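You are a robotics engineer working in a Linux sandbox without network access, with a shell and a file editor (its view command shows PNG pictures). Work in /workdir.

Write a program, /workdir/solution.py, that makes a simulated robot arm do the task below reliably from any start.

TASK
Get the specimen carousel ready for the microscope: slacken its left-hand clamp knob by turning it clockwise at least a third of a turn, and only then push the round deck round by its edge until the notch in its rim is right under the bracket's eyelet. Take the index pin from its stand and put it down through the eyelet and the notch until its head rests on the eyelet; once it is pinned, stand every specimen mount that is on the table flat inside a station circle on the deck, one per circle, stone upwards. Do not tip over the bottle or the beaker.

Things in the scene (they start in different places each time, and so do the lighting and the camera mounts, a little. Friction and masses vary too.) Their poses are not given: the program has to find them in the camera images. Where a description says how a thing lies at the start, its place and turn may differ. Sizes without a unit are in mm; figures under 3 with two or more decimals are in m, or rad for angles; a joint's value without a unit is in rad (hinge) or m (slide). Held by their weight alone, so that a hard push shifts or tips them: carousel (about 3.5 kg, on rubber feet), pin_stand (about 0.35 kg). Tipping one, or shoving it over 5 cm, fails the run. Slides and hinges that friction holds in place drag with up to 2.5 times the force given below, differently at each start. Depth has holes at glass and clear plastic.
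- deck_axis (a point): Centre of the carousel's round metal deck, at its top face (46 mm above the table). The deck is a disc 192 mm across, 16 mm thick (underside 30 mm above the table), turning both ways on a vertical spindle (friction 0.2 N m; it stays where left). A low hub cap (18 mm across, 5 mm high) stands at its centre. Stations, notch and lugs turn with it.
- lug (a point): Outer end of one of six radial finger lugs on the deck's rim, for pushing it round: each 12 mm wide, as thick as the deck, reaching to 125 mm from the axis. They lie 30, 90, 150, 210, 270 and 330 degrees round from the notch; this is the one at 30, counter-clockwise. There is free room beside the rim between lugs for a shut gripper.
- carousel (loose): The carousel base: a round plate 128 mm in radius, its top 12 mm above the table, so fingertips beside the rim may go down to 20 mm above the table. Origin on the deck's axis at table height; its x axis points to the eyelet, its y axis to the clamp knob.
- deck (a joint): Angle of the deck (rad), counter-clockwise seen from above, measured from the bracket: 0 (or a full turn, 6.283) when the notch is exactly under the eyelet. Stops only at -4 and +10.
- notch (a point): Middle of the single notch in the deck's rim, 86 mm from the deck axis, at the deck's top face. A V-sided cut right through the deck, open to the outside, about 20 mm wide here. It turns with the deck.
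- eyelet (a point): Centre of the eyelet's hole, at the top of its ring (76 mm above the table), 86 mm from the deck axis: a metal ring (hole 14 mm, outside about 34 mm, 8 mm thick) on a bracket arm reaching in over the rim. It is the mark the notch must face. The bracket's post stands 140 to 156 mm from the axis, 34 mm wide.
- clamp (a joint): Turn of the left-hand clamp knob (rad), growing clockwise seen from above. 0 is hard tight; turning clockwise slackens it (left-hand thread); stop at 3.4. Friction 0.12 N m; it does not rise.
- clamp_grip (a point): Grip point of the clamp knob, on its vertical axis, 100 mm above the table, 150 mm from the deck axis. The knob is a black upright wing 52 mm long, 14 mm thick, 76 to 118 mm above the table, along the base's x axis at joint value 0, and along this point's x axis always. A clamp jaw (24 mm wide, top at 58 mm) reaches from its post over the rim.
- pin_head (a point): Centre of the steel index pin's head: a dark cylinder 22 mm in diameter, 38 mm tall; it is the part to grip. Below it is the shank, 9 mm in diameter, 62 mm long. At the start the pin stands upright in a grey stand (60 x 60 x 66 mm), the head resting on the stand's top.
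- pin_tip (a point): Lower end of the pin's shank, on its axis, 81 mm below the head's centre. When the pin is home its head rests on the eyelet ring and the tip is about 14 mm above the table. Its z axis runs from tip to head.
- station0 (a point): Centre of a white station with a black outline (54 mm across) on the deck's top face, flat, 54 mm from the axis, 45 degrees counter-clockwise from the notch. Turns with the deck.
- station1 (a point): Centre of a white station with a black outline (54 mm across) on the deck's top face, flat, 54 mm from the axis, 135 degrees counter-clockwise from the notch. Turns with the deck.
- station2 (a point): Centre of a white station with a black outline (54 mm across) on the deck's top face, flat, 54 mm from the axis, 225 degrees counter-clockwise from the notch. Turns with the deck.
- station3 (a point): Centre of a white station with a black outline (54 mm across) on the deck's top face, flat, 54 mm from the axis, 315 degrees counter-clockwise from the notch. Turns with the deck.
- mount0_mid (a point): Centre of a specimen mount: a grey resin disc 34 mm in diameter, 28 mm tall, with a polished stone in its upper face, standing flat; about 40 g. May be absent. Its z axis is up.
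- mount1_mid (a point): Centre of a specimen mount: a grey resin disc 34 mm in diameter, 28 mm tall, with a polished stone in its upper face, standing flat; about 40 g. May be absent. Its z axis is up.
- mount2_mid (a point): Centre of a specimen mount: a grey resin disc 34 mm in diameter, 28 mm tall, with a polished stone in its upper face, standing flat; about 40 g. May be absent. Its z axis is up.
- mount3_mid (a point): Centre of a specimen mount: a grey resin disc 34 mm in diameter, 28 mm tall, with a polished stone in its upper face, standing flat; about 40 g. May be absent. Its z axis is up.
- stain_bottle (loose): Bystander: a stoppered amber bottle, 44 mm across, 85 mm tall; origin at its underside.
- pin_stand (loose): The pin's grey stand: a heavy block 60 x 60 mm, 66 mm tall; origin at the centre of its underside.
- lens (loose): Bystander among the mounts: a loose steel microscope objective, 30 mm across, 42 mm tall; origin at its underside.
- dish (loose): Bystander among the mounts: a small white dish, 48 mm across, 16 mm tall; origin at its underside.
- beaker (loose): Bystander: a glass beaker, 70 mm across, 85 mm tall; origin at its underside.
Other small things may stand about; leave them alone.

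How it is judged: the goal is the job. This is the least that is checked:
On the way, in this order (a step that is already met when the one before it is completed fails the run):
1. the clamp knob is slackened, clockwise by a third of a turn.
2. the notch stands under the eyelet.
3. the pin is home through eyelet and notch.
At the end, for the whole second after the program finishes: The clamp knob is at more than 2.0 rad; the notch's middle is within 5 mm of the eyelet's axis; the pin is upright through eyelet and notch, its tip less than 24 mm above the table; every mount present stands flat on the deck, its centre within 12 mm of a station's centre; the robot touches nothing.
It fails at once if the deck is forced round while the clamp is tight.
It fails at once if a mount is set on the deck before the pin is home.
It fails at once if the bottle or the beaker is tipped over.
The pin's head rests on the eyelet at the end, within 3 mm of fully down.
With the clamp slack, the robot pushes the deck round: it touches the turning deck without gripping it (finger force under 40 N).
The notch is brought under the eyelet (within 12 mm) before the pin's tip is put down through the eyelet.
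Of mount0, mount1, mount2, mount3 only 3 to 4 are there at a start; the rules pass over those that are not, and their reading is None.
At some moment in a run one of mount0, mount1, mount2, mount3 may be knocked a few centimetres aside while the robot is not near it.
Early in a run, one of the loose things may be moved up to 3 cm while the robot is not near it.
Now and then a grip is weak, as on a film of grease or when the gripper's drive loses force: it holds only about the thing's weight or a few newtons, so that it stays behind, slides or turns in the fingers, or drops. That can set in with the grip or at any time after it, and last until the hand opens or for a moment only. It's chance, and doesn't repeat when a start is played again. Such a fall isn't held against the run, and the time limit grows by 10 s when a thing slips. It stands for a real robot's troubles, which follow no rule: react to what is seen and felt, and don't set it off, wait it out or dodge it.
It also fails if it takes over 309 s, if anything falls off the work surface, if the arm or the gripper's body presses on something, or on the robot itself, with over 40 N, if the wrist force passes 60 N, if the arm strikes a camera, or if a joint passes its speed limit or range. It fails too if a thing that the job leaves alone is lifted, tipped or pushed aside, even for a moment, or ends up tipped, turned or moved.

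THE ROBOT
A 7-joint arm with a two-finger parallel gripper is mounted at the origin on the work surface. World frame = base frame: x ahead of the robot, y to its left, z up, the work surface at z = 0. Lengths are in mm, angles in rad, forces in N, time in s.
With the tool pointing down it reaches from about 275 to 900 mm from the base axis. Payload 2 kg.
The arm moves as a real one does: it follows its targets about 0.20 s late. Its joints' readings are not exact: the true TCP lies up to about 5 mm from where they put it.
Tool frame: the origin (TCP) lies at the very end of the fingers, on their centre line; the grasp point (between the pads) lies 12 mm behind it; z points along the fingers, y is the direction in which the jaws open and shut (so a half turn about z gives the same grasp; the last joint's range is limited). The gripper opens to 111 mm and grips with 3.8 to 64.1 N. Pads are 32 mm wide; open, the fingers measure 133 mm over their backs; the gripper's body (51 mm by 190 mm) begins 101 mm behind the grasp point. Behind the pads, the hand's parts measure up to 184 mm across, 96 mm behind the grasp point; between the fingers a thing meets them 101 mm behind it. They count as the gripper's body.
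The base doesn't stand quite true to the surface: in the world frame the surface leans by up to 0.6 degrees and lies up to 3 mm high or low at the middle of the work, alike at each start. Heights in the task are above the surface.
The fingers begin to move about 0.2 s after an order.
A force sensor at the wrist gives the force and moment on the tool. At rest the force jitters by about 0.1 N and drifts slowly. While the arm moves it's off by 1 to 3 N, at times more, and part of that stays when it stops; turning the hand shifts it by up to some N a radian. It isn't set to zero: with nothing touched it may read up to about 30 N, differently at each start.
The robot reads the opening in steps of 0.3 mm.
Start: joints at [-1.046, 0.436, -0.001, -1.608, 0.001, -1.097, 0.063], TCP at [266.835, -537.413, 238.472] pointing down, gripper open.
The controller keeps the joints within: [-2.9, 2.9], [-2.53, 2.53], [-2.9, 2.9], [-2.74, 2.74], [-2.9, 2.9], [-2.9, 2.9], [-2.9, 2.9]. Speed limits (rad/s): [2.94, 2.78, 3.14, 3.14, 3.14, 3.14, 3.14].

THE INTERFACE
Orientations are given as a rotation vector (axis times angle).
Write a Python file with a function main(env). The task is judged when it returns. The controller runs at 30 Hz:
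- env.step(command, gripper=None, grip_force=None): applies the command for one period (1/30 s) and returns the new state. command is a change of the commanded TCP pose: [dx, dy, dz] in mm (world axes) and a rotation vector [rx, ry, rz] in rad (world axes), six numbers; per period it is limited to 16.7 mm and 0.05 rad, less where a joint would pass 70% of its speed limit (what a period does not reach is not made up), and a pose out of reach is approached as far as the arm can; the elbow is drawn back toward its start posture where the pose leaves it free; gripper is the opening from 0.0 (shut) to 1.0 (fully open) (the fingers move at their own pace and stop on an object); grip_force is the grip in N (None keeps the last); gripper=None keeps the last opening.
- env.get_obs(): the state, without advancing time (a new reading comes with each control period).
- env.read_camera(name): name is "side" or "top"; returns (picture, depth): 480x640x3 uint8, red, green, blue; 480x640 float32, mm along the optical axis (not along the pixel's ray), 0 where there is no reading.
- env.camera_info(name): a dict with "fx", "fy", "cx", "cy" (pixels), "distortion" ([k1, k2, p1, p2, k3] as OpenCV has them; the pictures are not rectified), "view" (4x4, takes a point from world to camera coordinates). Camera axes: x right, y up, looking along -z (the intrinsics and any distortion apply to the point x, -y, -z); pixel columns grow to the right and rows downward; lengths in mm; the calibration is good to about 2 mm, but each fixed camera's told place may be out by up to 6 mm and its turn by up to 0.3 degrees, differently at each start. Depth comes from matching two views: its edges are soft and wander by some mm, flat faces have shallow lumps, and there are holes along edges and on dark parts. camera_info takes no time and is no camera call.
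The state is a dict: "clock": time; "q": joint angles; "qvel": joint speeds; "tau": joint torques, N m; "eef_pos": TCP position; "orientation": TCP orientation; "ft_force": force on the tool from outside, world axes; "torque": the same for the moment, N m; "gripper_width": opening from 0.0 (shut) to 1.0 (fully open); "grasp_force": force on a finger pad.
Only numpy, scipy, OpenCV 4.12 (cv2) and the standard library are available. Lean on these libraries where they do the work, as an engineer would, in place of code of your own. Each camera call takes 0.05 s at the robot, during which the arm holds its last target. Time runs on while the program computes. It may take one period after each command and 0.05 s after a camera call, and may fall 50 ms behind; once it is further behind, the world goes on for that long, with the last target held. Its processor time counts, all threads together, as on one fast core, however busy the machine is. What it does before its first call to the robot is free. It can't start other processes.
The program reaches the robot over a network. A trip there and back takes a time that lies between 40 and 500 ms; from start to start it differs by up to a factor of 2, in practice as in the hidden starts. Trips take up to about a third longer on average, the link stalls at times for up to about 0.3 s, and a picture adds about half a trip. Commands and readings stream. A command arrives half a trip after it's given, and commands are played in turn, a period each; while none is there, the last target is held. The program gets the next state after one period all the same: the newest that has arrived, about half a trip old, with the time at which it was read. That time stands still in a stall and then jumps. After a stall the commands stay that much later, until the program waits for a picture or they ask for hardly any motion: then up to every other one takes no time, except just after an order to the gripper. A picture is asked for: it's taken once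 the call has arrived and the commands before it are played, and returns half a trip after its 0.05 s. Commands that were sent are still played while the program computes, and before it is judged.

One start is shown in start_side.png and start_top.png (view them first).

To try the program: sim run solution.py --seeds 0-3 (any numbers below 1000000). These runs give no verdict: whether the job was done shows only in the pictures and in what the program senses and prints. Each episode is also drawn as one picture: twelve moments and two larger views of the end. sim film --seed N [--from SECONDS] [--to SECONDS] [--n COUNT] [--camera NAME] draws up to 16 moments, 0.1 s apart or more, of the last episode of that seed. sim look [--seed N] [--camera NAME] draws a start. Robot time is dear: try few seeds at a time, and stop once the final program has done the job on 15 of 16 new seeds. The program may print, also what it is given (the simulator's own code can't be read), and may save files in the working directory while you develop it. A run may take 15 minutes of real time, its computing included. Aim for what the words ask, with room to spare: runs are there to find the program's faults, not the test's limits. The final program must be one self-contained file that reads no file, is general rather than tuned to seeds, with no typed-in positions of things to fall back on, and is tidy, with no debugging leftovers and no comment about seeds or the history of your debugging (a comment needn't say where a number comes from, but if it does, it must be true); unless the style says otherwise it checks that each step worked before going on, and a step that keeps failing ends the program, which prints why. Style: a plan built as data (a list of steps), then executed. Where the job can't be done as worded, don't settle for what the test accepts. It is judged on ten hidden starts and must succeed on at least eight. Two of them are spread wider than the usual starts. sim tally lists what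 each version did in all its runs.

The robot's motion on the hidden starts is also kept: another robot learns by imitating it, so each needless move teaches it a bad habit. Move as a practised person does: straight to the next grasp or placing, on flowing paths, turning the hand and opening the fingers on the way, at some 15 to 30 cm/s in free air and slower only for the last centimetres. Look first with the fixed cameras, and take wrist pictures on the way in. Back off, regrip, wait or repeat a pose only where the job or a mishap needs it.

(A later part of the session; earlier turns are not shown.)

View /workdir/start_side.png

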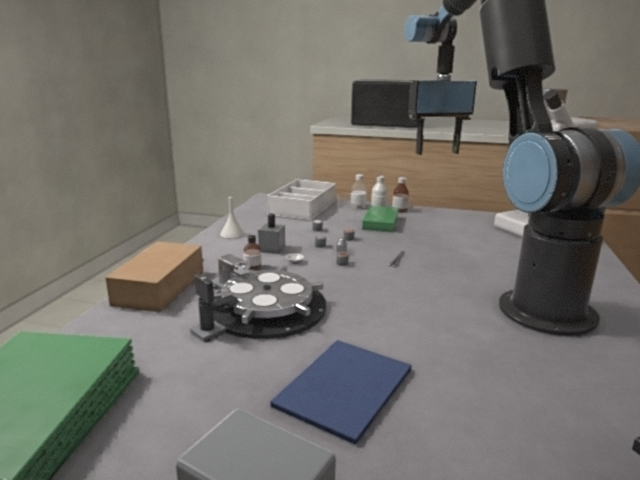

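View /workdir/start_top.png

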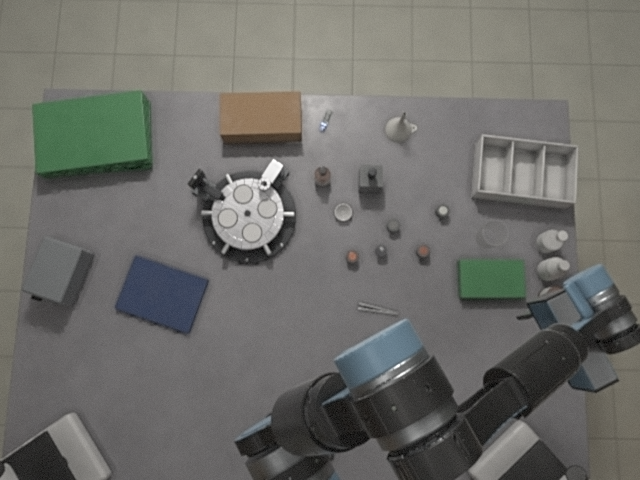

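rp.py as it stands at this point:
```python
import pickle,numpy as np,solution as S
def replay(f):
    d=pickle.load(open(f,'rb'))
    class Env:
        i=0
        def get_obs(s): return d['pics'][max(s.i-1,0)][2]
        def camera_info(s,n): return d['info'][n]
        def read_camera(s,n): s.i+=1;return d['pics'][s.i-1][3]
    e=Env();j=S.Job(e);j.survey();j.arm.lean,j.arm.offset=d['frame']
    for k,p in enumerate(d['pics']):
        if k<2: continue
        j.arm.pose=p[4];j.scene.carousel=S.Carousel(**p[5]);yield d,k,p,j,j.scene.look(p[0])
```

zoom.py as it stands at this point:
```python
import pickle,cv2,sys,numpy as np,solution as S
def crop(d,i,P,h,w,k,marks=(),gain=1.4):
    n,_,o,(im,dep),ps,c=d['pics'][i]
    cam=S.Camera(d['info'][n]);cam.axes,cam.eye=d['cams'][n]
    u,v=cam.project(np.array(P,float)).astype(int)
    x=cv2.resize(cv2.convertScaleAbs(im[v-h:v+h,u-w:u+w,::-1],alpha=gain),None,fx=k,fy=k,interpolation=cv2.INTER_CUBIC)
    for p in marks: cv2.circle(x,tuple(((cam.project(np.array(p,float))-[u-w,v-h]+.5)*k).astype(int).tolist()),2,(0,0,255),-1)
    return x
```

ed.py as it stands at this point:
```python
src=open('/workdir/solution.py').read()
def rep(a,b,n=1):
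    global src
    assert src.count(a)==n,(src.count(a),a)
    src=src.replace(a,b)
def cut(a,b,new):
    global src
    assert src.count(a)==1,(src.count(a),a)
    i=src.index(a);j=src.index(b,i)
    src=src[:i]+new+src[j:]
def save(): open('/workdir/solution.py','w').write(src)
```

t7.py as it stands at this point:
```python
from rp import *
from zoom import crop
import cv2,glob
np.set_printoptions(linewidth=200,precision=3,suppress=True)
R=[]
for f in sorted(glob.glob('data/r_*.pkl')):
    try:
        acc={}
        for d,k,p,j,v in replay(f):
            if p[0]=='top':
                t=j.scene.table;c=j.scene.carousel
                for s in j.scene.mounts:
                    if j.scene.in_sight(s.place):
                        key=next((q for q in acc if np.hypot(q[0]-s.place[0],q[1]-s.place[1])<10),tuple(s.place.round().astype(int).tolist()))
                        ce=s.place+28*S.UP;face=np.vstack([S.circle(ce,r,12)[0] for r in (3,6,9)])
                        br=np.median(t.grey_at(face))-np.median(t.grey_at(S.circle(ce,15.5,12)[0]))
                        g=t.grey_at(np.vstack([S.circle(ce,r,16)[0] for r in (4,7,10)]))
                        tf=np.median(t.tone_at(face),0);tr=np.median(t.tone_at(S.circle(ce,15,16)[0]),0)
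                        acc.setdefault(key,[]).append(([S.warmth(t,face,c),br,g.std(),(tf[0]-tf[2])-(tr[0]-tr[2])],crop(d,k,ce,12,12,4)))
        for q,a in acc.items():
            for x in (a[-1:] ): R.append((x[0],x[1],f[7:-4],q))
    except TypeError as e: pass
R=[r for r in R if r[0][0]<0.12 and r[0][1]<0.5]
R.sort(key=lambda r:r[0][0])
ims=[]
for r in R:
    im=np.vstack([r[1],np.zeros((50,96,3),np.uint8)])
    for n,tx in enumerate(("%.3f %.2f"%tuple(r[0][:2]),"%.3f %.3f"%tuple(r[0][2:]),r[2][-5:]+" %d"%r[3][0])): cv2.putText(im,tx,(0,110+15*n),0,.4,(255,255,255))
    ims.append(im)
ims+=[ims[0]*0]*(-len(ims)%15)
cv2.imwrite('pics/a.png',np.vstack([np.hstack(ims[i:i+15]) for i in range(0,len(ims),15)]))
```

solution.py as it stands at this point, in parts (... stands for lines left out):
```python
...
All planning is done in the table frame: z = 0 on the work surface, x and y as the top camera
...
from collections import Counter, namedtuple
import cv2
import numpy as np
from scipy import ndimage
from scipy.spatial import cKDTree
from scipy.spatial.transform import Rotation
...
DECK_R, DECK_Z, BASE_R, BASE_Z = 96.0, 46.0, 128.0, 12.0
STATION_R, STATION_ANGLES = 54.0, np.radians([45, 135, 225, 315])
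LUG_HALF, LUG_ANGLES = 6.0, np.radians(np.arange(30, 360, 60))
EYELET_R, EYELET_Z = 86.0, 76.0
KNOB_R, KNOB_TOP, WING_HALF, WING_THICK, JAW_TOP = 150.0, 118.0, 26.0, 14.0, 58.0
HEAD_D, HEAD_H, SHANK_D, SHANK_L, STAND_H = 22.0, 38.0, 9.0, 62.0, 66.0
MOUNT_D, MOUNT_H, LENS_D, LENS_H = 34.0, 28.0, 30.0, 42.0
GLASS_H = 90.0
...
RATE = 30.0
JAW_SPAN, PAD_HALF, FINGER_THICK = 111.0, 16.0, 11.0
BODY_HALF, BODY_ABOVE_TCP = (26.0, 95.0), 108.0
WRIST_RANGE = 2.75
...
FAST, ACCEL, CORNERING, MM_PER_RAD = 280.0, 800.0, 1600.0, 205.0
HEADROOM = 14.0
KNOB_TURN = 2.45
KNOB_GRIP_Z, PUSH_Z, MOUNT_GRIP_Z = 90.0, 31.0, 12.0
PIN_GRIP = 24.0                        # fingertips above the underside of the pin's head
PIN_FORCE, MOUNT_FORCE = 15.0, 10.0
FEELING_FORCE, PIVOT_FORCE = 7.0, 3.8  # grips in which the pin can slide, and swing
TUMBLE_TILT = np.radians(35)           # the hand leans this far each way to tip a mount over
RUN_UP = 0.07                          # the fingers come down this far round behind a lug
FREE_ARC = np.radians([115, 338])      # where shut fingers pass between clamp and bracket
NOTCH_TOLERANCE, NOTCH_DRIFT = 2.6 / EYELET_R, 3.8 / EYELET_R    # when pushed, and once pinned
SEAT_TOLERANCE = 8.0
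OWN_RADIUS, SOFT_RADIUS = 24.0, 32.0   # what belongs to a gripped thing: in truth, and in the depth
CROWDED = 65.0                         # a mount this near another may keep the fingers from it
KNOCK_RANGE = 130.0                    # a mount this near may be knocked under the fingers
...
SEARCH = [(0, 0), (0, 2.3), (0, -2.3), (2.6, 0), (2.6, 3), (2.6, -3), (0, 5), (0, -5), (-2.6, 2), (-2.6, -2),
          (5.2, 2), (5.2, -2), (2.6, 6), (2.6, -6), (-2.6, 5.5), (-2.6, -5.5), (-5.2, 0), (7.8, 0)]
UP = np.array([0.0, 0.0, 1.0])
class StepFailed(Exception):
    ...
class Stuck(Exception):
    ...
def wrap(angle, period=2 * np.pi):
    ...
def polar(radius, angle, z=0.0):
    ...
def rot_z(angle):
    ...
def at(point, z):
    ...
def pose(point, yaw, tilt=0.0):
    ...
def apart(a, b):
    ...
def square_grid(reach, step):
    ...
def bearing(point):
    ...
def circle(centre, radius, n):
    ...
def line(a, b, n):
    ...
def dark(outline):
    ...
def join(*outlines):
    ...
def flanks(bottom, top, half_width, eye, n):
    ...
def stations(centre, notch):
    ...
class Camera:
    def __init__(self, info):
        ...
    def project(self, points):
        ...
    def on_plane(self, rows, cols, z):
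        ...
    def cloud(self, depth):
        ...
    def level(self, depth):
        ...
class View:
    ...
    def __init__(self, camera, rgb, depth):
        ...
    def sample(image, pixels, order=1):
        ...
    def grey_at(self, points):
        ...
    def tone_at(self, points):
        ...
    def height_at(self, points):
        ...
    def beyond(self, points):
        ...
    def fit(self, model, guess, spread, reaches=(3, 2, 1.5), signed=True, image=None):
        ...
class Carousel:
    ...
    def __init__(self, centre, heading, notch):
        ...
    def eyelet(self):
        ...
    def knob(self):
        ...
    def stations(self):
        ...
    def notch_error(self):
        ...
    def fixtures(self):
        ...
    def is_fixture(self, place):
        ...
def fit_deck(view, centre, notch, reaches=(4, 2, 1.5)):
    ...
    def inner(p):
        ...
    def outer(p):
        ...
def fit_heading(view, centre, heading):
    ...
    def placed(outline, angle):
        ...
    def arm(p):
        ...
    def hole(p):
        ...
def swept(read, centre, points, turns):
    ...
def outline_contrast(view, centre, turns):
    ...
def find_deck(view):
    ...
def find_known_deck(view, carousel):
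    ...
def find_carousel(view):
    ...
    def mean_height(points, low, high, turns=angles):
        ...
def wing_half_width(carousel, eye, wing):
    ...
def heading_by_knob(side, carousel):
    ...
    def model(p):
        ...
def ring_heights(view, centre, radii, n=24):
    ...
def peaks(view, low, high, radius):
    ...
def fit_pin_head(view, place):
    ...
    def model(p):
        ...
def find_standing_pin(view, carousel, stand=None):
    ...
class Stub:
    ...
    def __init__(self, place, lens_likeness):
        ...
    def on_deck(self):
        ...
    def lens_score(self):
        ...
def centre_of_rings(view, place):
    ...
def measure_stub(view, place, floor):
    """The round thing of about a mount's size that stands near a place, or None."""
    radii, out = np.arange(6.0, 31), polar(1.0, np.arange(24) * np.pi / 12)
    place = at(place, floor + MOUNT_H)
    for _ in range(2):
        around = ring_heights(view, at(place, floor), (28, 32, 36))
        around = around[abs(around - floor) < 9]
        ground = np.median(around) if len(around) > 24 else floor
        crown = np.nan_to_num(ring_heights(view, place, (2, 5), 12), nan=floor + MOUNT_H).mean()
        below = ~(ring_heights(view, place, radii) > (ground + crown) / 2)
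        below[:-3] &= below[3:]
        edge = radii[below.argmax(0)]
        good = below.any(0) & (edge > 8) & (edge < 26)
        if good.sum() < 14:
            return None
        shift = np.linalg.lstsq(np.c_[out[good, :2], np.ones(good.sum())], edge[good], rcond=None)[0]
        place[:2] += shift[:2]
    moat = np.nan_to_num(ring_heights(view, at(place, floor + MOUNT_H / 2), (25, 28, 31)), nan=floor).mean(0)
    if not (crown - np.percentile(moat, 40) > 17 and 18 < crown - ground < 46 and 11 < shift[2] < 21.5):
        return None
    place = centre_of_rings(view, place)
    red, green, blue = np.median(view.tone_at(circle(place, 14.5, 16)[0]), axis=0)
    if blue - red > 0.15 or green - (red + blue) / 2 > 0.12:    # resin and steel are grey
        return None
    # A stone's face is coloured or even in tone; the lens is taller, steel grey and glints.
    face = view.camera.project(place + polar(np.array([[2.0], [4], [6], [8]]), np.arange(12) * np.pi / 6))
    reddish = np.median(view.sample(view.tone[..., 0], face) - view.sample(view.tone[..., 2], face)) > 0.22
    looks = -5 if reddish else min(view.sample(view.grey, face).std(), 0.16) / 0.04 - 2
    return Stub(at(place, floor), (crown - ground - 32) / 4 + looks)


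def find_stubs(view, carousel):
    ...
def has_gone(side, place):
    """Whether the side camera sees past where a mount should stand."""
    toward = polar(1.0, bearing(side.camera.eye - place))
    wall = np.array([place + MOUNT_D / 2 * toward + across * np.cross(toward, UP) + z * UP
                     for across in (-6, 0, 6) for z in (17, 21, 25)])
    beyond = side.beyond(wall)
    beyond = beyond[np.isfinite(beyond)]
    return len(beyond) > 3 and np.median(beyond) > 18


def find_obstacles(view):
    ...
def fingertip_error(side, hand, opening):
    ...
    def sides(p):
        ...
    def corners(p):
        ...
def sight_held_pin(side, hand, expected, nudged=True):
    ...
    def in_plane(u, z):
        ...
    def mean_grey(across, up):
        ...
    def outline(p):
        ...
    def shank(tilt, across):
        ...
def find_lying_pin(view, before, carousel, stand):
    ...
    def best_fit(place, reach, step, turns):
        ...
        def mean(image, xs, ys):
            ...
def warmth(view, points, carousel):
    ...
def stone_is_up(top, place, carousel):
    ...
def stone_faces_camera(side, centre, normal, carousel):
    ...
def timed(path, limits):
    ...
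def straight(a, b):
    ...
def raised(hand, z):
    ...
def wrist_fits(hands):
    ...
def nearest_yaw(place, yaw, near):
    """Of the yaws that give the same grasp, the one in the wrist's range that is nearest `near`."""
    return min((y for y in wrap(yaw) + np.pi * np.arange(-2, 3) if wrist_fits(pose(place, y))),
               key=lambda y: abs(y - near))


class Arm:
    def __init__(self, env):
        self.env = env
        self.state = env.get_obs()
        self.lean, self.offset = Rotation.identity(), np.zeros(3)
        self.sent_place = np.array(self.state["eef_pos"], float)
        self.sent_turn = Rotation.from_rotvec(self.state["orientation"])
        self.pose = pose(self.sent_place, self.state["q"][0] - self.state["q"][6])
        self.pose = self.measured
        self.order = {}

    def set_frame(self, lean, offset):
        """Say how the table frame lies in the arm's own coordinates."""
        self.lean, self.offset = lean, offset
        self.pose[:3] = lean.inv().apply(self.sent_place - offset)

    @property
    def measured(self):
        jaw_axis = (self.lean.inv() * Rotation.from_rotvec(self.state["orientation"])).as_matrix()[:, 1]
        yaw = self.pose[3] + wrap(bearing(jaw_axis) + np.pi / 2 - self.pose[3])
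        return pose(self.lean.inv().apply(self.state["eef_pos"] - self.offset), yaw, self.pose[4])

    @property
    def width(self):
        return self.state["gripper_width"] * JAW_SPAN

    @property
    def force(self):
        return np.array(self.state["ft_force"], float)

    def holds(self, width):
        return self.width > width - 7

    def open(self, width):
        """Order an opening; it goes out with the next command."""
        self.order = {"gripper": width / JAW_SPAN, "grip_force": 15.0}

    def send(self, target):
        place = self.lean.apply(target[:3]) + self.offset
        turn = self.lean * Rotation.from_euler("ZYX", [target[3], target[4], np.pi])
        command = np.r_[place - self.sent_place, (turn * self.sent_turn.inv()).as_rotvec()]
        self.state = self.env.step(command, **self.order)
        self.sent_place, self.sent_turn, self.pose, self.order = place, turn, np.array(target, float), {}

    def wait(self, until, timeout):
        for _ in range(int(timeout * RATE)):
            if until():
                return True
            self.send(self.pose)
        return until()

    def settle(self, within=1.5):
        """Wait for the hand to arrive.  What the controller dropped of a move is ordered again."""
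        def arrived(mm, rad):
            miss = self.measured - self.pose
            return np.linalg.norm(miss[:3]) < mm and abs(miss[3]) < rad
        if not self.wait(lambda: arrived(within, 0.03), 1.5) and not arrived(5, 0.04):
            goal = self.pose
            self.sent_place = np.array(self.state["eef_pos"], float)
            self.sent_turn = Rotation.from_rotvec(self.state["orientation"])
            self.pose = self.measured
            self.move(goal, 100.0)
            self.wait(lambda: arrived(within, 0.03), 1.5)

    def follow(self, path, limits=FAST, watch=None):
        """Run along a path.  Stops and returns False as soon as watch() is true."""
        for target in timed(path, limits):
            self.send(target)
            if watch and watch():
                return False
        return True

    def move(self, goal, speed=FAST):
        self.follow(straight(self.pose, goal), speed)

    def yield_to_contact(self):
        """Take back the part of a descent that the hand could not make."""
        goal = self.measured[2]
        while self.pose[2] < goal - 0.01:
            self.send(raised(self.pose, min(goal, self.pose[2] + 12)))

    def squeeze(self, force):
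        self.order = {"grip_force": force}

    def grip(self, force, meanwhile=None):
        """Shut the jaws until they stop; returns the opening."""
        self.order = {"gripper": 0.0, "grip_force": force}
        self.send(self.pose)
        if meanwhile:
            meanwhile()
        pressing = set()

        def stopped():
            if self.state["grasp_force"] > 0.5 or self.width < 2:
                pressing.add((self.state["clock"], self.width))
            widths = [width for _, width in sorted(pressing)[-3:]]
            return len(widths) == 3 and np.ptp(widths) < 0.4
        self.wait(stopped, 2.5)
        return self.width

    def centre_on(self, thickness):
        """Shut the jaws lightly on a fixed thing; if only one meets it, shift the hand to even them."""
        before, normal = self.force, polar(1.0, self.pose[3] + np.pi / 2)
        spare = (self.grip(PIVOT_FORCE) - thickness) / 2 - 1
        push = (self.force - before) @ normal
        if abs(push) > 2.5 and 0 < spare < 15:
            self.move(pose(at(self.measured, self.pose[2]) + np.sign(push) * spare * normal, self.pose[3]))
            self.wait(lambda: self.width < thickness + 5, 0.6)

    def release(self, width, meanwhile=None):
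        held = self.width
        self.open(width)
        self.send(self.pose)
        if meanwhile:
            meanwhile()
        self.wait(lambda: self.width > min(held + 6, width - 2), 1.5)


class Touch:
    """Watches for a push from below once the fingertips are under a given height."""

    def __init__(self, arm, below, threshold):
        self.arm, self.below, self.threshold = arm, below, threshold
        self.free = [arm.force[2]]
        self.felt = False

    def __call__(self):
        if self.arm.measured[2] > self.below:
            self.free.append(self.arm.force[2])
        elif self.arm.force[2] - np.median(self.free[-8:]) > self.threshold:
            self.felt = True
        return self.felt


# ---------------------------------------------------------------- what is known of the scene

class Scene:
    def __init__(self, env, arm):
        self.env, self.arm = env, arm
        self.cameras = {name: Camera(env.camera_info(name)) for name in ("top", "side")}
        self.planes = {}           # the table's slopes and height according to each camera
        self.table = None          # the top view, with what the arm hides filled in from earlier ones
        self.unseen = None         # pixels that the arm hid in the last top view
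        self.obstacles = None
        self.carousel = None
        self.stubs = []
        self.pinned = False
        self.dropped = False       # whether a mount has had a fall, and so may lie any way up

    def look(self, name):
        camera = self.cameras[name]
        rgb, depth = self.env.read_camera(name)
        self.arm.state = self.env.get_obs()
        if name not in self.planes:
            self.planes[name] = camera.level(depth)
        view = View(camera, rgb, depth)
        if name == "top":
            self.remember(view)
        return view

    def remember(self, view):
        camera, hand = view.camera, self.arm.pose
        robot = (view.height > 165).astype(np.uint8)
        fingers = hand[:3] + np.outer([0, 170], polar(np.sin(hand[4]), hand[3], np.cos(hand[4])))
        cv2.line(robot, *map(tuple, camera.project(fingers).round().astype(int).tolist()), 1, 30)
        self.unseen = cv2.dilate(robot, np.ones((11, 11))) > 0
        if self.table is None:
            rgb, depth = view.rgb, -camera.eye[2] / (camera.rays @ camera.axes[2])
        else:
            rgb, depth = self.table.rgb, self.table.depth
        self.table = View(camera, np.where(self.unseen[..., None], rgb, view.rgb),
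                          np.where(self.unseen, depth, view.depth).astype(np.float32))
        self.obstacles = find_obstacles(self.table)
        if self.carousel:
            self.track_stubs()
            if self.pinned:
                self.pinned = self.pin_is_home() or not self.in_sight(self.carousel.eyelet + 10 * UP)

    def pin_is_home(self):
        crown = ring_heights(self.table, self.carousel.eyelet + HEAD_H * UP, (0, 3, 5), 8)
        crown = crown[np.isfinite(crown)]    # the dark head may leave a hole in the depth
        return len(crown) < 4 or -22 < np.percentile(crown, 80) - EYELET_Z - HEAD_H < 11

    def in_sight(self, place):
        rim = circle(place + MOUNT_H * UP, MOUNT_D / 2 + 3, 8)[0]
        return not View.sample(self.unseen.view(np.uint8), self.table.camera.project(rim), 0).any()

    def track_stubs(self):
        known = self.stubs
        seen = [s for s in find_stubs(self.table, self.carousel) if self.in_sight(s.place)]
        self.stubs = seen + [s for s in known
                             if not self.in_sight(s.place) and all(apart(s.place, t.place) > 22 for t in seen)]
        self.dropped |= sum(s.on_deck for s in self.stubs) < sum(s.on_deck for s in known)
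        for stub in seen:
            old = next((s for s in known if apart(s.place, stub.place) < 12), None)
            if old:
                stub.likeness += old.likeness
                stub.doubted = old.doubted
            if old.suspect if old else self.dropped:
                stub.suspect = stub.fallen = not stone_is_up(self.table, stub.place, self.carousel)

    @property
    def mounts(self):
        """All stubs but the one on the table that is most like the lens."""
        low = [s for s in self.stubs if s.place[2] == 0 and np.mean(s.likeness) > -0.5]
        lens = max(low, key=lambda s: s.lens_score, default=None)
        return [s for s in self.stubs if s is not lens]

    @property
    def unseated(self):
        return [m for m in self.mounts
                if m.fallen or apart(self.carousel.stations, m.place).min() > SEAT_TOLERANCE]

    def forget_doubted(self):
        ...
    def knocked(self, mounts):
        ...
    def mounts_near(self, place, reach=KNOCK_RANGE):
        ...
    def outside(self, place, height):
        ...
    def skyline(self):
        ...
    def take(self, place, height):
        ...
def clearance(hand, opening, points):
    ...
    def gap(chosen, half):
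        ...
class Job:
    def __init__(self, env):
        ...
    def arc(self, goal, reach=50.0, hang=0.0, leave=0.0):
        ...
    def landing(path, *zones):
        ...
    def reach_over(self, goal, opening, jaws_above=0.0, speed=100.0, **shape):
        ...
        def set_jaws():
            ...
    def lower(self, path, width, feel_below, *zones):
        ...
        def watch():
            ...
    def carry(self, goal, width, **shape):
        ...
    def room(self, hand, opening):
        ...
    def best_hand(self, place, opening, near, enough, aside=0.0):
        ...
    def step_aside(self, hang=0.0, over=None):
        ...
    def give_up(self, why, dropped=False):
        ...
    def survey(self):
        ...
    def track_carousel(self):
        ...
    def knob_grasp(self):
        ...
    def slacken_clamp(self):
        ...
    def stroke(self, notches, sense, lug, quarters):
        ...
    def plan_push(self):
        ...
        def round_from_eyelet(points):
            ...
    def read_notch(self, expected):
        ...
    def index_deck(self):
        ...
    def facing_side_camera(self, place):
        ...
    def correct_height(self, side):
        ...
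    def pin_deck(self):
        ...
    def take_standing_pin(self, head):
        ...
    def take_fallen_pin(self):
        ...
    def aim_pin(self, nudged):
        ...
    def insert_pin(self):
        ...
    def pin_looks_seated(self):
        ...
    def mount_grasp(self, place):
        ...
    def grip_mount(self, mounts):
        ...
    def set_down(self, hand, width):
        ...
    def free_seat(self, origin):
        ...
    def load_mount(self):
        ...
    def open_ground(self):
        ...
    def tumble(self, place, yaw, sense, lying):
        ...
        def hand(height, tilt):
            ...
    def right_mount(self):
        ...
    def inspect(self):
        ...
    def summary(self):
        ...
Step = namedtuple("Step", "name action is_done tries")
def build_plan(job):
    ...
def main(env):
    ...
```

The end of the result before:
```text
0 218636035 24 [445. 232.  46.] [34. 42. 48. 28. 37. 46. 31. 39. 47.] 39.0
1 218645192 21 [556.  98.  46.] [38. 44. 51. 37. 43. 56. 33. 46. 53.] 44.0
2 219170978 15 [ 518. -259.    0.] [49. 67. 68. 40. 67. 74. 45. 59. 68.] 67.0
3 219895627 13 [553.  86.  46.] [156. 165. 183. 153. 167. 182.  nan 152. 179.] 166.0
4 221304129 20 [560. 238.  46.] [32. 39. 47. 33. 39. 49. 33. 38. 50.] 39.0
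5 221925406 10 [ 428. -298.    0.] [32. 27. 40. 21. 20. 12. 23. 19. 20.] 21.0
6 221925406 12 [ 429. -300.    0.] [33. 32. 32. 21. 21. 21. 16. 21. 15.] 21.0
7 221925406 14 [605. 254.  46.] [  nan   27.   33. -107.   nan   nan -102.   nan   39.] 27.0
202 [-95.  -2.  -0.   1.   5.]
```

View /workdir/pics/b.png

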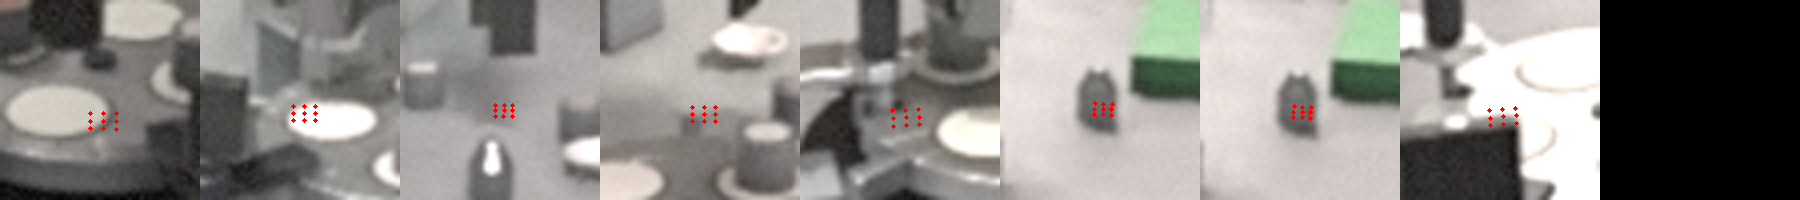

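```bash
cd /workdir && cat > t7.py <<'E'
from rp import *
from zoom import crop
import cv2,glob
np.set_printoptions(linewidth=200,precision=2,suppress=True)
rows=[];seen=set()
for f in sorted(glob.glob('data/r_*.pkl')):
    try:
        ims=[];txt=[]
        for d,k,p,j,v in replay(f):
            key=np.round(np.array(d['info']['top']['view']),3).tobytes()
            if k==2 and key in seen: break
            seen.add(key)
            if p[0]=='top' and k==3:
                side=S.View(j.scene.cameras['side'],*d['pics'][1][3]);t=j.scene.table
                for s in sorted(j.scene.stubs,key=lambda s:-np.mean(s.likeness)):
                    crown=np.nanmean(S.ring_heights(t,s.place+28*S.UP,(2,5),12))
                    im=np.vstack([crop(d,k,s.place+28*S.UP,10,10,3,gain=1.2),crop(d,1,s.place+20*S.UP,15,10,3,gain=1.2),np.zeros((30,60,3),np.uint8)])
                    cv2.putText(im,'%.1f'%np.mean(s.likeness),(0,162),0,.4,(255,255,255));cv2.putText(im,'%.0f'%crown,(0,176),0,.4,(255,255,255));ims.append(im)
                print(f[7:-4],[np.array(s.likeness) for s in sorted(j.scene.stubs,key=lambda s:-np.mean(s.likeness))[:2]])
                break
        if ims: rows.append(np.hstack((ims+[ims[0]*0]*6)[:5]+[np.zeros((180,10,3),np.uint8)]))
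    except TypeError as e: pass
rows+=[rows[0]*0]*(-len(rows)%6)
cv2.imwrite('pics/a.png',np.vstack([np.hstack(rows[i:i+6]) for i in range(0,len(rows),6)]))
E
python t7.py 2>/dev/null
```

View /workdir/pics/a.png

```text
216364680 [array([3.77, 4.38], dtype=float32), array([-2.48, -2.39], dtype=float32)]
216369253 [array([2.56, 2.96], dtype=float32), array([-2.9 , -3.47], dtype=float32)]
216371465 [array([3.54, 2.63], dtype=float32), array([-2.03, -2.72], dtype=float32)]
216596100 [array([0.93, 2.56], dtype=float32), array([-2.33, -3.13], dtype=float32)]
216936705 [array([3.21, 3.28], dtype=float32), array([-2.55, -2.35], dtype=float32)]
216978740 [array([4.01, 3.8 ], dtype=float32), array([-2.79, -2.07], dtype=float32)]
217012486 [array([3.  , 3.07], dtype=float32), array([-1.71, -2.93], dtype=float32)]
218594583 [array([1.56, 3.75], dtype=float32), array([-2.23, -2.33], dtype=float32)]
218618961 [array([3.14, 3.15], dtype=float32), array([-2.1 , -2.06], dtype=float32)]
218636035 [array([3.58, 3.51], dtype=float32), array([-2.61, -3.07], dtype=float32)]
218645192 [array([3.37, 2.55], dtype=float32), array([-3.45, -2.59], dtype=float32)]
218730179 [array([2.62, 2.03], dtype=float32), array([-2.45, -2.09], dtype=float32)]
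218750153 [array([0.79, 1.39], dtype=float32), array([-3.47, -2.72], dtype=float32)]
219167740 [array([4.1 , 3.72], dtype=float32), array([-3.14, -2.86], dtype=float32)]
219194194 [array([2.48, 2.63], dtype=float32), array([-1.4 , -1.47], dtype=float32)]
219324095 [array([3.42, 3.31], dtype=float32), array([-2.34, -1.89], dtype=float32)]
219548918 [array([1.43, 1.29], dtype=float32), array([-2.58, -2.76], dtype=float32)]
219809496 [array([2.44, 3.14], dtype=float32), array([-2.59], dtype=float32)]
219984210 [array([-2.81], dtype=float32), array([-6.17], dtype=float32)]
220037689 [array([3.4], dtype=float32), array([-1.23], dtype=float32)]
220518438 [array([1.98, 2.22], dtype=float32), array([-2.35, -2.98], dtype=float32)]
220942113 [array([4.67, 4.88], dtype=float32), array([-1.52, -1.2 ], dtype=float32)]
221287552 [array([3.23, 3.63], dtype=float32), array([-2.36, -2.58], dtype=float32)]
221925406 [array([1.23, 2.91], dtype=float32), array([-2.9 , -1.97], dtype=float32)]
```

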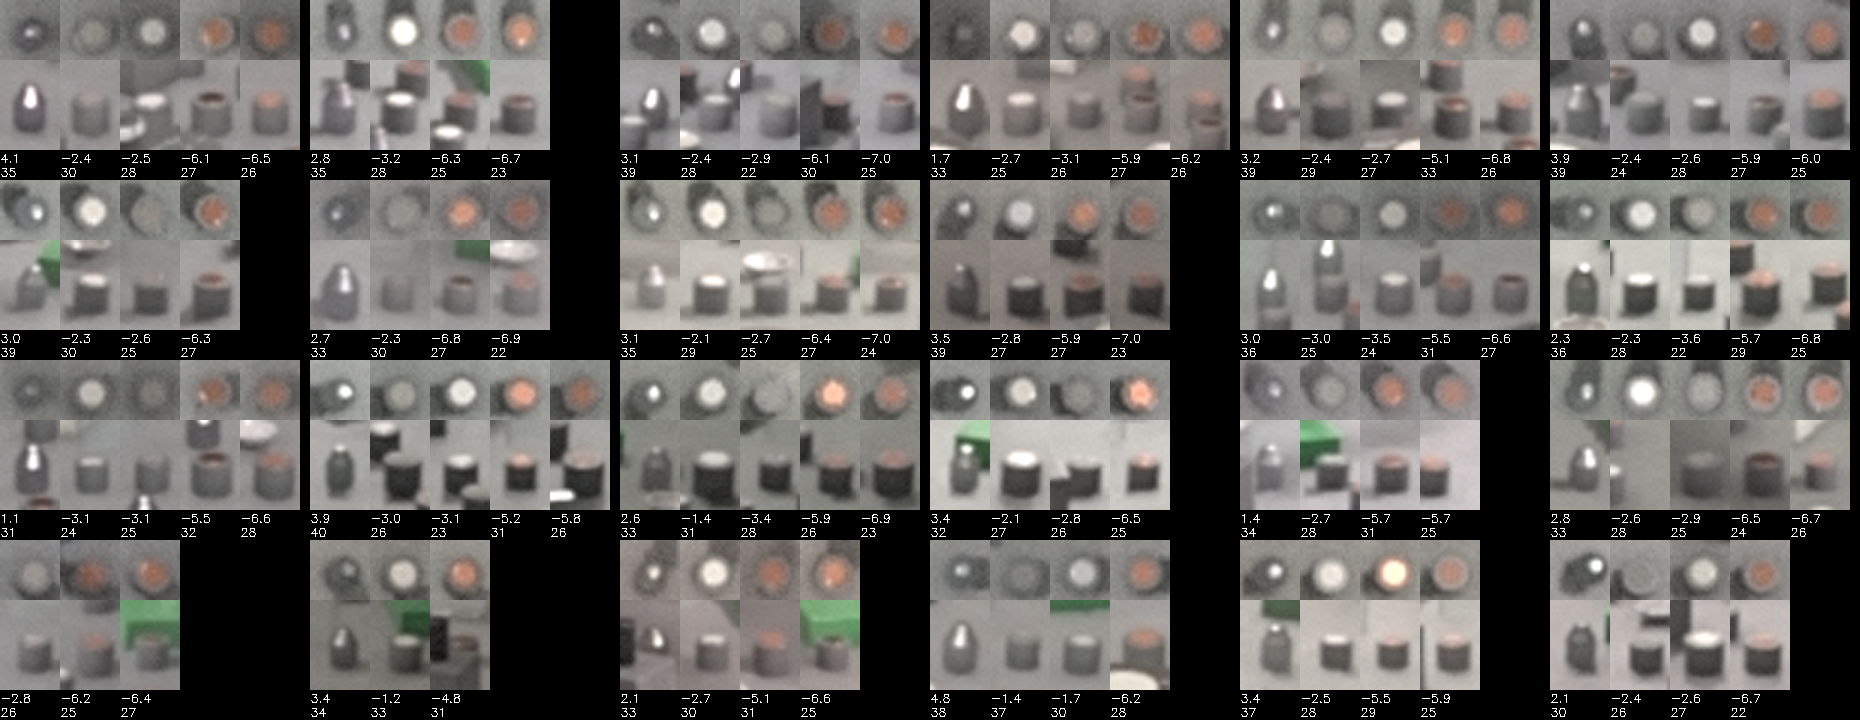

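```bash
cd /workdir && cat > t9.py <<'E'
from rp import *
import glob,sys
for f in sorted(glob.glob('data/r_*.pkl')):
  try:
    o=[]
    for d,k,p,j,v in replay(f):
        s=j.scene
        if p[0]=='top':
            L=[x for x in s.stubs if x not in s.mounts]
            o.append(L[0] if L else None)
    P=np.array([x.place for x in o if x])
    print(f[7:-4],'missing',sum(x is None for x in o),'of',len(o),'spread',S.apart(P,np.median(P,0)).max().round(),'min',min(x.likeness[0] for x in o if x).round(1),'minmean',min(np.mean(x.likeness) for x in o if x).round(1), [(*x.place[:2].round().tolist(),round(float(x.likeness[0]),1)) if x else None for x in o] if '5406' in f else '')
  except (TypeError,ValueError): pass
E
python t9.py 2>/dev/null > before.txt
cat > p.py <<'E'
from ed import *
rep('''            old = next((s for s in known if apart(s.place, stub.place) < 12), None)
''','''            old = next((s for s in known + [self.lens] if s and apart(s.place, stub.place) < 20), None)
''')
cut('''
    @property
    def mounts(self):''','''    @property
    def unseated''','''        # The lens is the one on the table that is most like it; it is remembered while out of view.
        alike = [s for s in self.stubs if s.place[2] == 0 and np.mean(s.likeness) > -0.5]
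        self.lens = max(alike, key=lambda s: s.lens_score, default=self.lens)

    @property
    def mounts(self):
        return [s for s in self.stubs if s is not self.lens]

''')
rep('''        self.stubs = []
''','''        self.stubs = []
        self.lens = None
''')
rep('''    place = centre_of_rings(view, place)
    red, green''','''    # A stone's face is coloured or even in tone; the lens is taller, steel grey and glints.
    face = polar(np.array([[2.0], [4], [6], [8]]), np.arange(12) * np.pi / 6).reshape(-1, 3)
    glint = np.ptp(view.grey_at(place + face))
    place = centre_of_rings(view, place)
    red, green''') if 0 else 0
save()
E
python p.py;python t9.py 2>/dev/null > after.txt; cat before.txt; diff before.txt after.txt; grep -n "stub.likeness = \[10" -B4 -A4 solution.py
```

```text
216364680 missing 0 of 13 spread 4.0 min 1.2 minmean 3.5 
216369253 missing 0 of 13 spread 1.0 min 2.2 minmean 2.6 
216371465 missing 0 of 13 spread 1.0 min 2.2 minmean 2.6 
216596100 missing 0 of 18 spread 4.0 min 0.4 minmean 1.7 
216936705 missing 0 of 14 spread 2.0 min 2.4 minmean 3.0 
216978740 missing 0 of 8 spread 1.0 min 3.0 minmean 3.6 
217012486 missing 0 of 8 spread 1.0 min 3.0 minmean 3.0 
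217650214 missing 0 of 14 spread 1.0 min 2.7 minmean 3.3 
217729378 missing 0 of 9 spread 1.0 min 2.2 minmean 3.0 
218288431 missing 0 of 9 spread 2.0 min 2.3 minmean 2.8 
218594583 missing 0 of 11 spread 1.0 min 1.6 minmean 2.7 
218618961 missing 0 of 13 spread 1.0 min 2.6 minmean 3.0 
218636035 missing 0 of 15 spread 1.0 min 2.9 minmean 3.3 
218645192 missing 0 of 16 spread 1.0 min 2.5 minmean 2.5 
218730179 missing 0 of 13 spread 1.0 min 2.0 minmean 2.0 
218750153 missing 0 of 20 spread 3.0 min 0.4 minmean 1.1 
219167740 missing 0 of 13 spread 1.0 min 3.1 minmean 3.6 
219170978 missing 0 of 14 spread 3.0 min 0.4 minmean 1.1 
219194194 missing 0 of 15 spread 3.0 min 1.7 minmean 2.3 
219324095 missing 0 of 13 spread 2.0 min 2.3 minmean 3.1 
219548918 missing 0 of 10 spread 3.0 min 1.3 minmean 1.3 
219803564 missing 0 of 4 spread 2.0 min 1.1 minmean 1.3 
219807362 missing 0 of 4 spread 3.0 min 2.7 minmean 2.7 
219809496 missing 0 of 4 spread 1.0 min 2.4 minmean 2.8 
219894614 missing 0 of 15 spread 11.0 min 2.3 minmean 2.3 
219895627 missing 0 of 15 spread 3.0 min 2.3 minmean 2.9 
219984210 missing 1 of 2 spread 0.0 min 3.5 minmean 3.5 
220037689 missing 0 of 4 spread 2.0 min 1.9 minmean 2.4 
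220518438 missing 0 of 3 spread 1.0 min 2.0 minmean 2.1 
220942113 missing 0 of 18 spread 3.0 min 3.4 minmean 4.2 
221283805 missing 0 of 11 spread 4.0 min 1.2 minmean 1.9 
221287552 missing 0 of 11 spread 1.0 min 3.0 minmean 3.3 
221304129 missing 0 of 14 spread 3.0 min 3.0 minmean 3.8 
221925406 missing 4 of 15 spread 13.0 min -1.4 minmean 0.2 [(435.0, -311.0, 2.9), (431.0, -303.0, 1.2), (429.0, -299.0, -1.4), (435.0, -311.0, 2.2), None, None, None, (432.0, -304.0, 3.0), (429.0, -299.0, 0.6), (435.0, -311.0, 2.2), None, (435.0, -311.0, 2.6), (435.0, -311.0, 2.9), (435.0, -310.0, 2.0), (432.0, -302.0, 1.0)]
25c25
< 219894614 missing 0 of 15 spread 11.0 min 2.3 minmean 2.3 
---
> 219894614 missing 0 of 15 spread 11.0 min 2.3 minmean 3.3 
34c34
< 221925406 missing 4 of 15 spread 13.0 min -1.4 minmean 0.2 [(435.0, -311.0, 2.9), (431.0, -303.0, 1.2), (429.0, -299.0, -1.4), (435.0, -311.0, 2.2), None, None, None, (432.0, -304.0, 3.0), (429.0, -299.0, 0.6), (435.0, -311.0, 2.2), None, (435.0, -311.0, 2.6), (435.0, -311.0, 2.9), (435.0, -310.0, 2.0), (432.0, -302.0, 1.0)]
---
> 221925406 missing 0 of 15 spread 9.0 min -1.4 minmean 0.4 [(435.0, -311.0, 2.9), (431.0, -303.0, 1.2), (429.0, -299.0, -1.4), (435.0, -311.0, 2.2), (429.0, -299.0, -0.9), (428.0, -298.0, -0.8), (429.0, -300.0, -0.6), (432.0, -304.0, 3.0), (429.0, -299.0, 0.6), (435.0, -311.0, 2.2), (429.0, -299.0, -0.7), (435.0, -311.0, 2.6), (435.0, -311.0, 2.9), (435.0, -310.0, 2.0), (432.0, -302.0, 1.0)]
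1459-        origin, width = self.grip_mount([first, *scene.mounts_near(first.place, CROWDED), *rest])
1460-        if abs(width - MOUNT_D) > 1.5:
1461-            for stub in scene.mounts_near(origin, 10):
1462-                if abs(width - LENS_D) < 1:
1463:                    stub.likeness = [10.0] * 5
1464-                elif abs(width - MOUNT_H) < 1:
1465-                    stub.suspect = True
1466-            self.give_up("the fingers shut to %.0f mm, not on a standing mount" % width)
1467-        scene.take(origin, MOUNT_H)
```

```bash
cd /workdir && cat > p.py <<'E'
from ed import *
rep('''        alike = [s for s in self.stubs if s.place[2] == 0 and np.mean(s.likeness) > -0.5]
''','''        alike = [s for s in self.stubs if s.place[2] == 0
                 and (np.mean(s.likeness) > -1 or self.lens and apart(s.place, self.lens.place) < 20)]
''')
rep("np.median(beyond) > 18","np.median(beyond) > 22")
save()
E
python p.py; python t9.py 2>/dev/null | diff - after.txt; awk 'length>120{print FNR": "length}' solution.py
for s in 200-201 202-203 204-205 206-207; do sim run solution.py --seeds $s > f$s.txt 2>&1 & done; wait; cat f20[0-7]-*.txt | grep -v "drawn\|printed:\|^2 run\|survey the table: done"
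```

```text
seed 200: ran (48.92 s, 0.41 s of it while the program computed)
  peaks (forces smoothed over 0.04 s; joint_speed as a share of its limit): {'wrist_N': 25.47, 'joint_speed': 0.5}
      9.0 s  slacken the clamp: done
     14.4 s  push the notch under the eyelet: done
     23.2 s  pin the deck: done
     29.5 s  load a mount: done
     37.3 s  load a mount: done
     45.5 s  load a mount: done
     47.5 s  withdraw and inspect: done
    The carousel is ready: knob turned 2.43 rad, notch 0.5 mm off the eyelet, pin home, 3 mounts within 2.0 mm of centre.
seed 201: ran (70.76 s, 0.53 s of it while the program computed)
  peaks (forces smoothed over 0.04 s; joint_speed as a share of its limit): {'wrist_N': 21.89, 'joint_speed': 0.44}
      9.6 s  slacken the clamp: done
     14.7 s  push the notch under the eyelet: done
     25.1 s  pin the deck: done
     32.4 s  load a mount: done
     40.9 s  load a mount: done
     49.5 s  load a mount: it slipped out of the fingers
     58.1 s  load a mount: done
     67.1 s  load a mount: done
     69.3 s  withdraw and inspect: done
    The carousel is ready: knob turned 2.43 rad, notch 0.0 mm off the eyelet, pin home, 4 mounts within 4.2 mm of centre.
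seed 202: ran (108.2 s, 1.02 s of it while the program computed)
  peaks (forces smoothed over 0.04 s; joint_speed as a share of its limit): {'wrist_N': 26.41, 'joint_speed': 0.51}
      8.9 s  slacken the clamp: done
     14.2 s  push the notch under the eyelet: done
     26.1 s  pin the deck: done
     33.1 s  load a mount: done
     40.6 s  load a mount: done
     45.6 s  stand a fallen mount up: it slipped out of the fingers
     80.7 s  stand a fallen mount up: done
     88.5 s  load a mount: done
     96.9 s  load a mount: done
    104.9 s  load a mount: done
    106.8 s  withdraw and inspect: done
    The carousel is ready: knob turned 2.42 rad, notch 0.7 mm off the eyelet, pin home, 4 mounts within 6.7 mm of centre.
seed 203: ran (54.2 s, 0.36 s of it while the program computed)
  peaks (forces smoothed over 0.04 s; joint_speed as a share of its limit): {'wrist_N': 26.31, 'joint_speed': 0.5}
      9.4 s  slacken the clamp: done
     14.9 s  push the notch under the eyelet: done
     26.1 s  pin the deck: done
     32.8 s  load a mount: done
     42.0 s  load a mount: done
     50.9 s  load a mount: done
     52.8 s  withdraw and inspect: done
    The carousel is ready: knob turned 2.42 rad, notch 1.2 mm off the eyelet, pin home, 3 mounts within 2.3 mm of centre.
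seed 204: ran (54.95 s, 0.37 s of it while the program computed)
  peaks (forces smoothed over 0.04 s; joint_speed as a share of its limit): {'wrist_N': 27.48, 'joint_speed': 0.42}
     10.0 s  slacken the clamp: done
     14.2 s  push the notch under the eyelet: done
     25.0 s  pin the deck: done
     32.6 s  load a mount: done
     41.8 s  load a mount: done
     51.2 s  load a mount: done
     53.5 s  withdraw and inspect: done
    The carousel is ready: knob turned 2.41 rad, notch 0.1 mm off the eyelet, pin home, 3 mounts within 2.0 mm of centre.
seed 205: ran (63.9 s, 0.39 s of it while the program computed)
  peaks (forces smoothed over 0.04 s; joint_speed as a share of its limit): {'wrist_N': 25.45, 'joint_speed': 0.44}
      9.7 s  slacken the clamp: done
     15.2 s  push the notch under the eyelet: done
     26.2 s  pin the deck: done
     33.1 s  load a mount: done
     42.1 s  load a mount: done
     51.3 s  load a mount: done
     60.5 s  load a mount: done
     62.5 s  withdraw and inspect: done
    The carousel is ready: knob turned 2.42 rad, notch 0.6 mm off the eyelet, pin home, 4 mounts within 4.9 mm of centre.
seed 206: ran (50.99 s, 0.4 s of it while the program computed)
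  peaks (forces smoothed over 0.04 s; joint_speed as a share of its limit): {'wrist_N': 27.8, 'joint_speed': 0.4}
      9.1 s  slacken the clamp: done
     16.8 s  push the notch under the eyelet: done
     25.3 s  pin the deck: done
     32.2 s  load a mount: done
     39.9 s  load a mount: done
     47.6 s  load a mount: done
     49.6 s  withdraw and inspect: done
    The carousel is ready: knob turned 2.38 rad, notch 0.7 mm off the eyelet, pin home, 3 mounts within 4.6 mm of centre.
seed 207: ran (55.83 s, 0.59 s of it while the program computed)
  peaks (forces smoothed over 0.04 s; joint_speed as a share of its limit): {'wrist_N': 24.58, 'joint_speed': 0.5}
      9.1 s  slacken the clamp: done
     14.0 s  push the notch under the eyelet: done
     20.2 s  pin the deck: it slipped out of the fingers
     28.9 s  pin the deck: done
     36.5 s  load a mount: done
     44.3 s  load a mount: done
     52.3 s  load a mount: done
     54.4 s  withdraw and inspect: done
    The carousel is ready: knob turned 2.43 rad, notch 0.5 mm off the eyelet, pin home, 3 mounts within 2.9 mm of centre.
```

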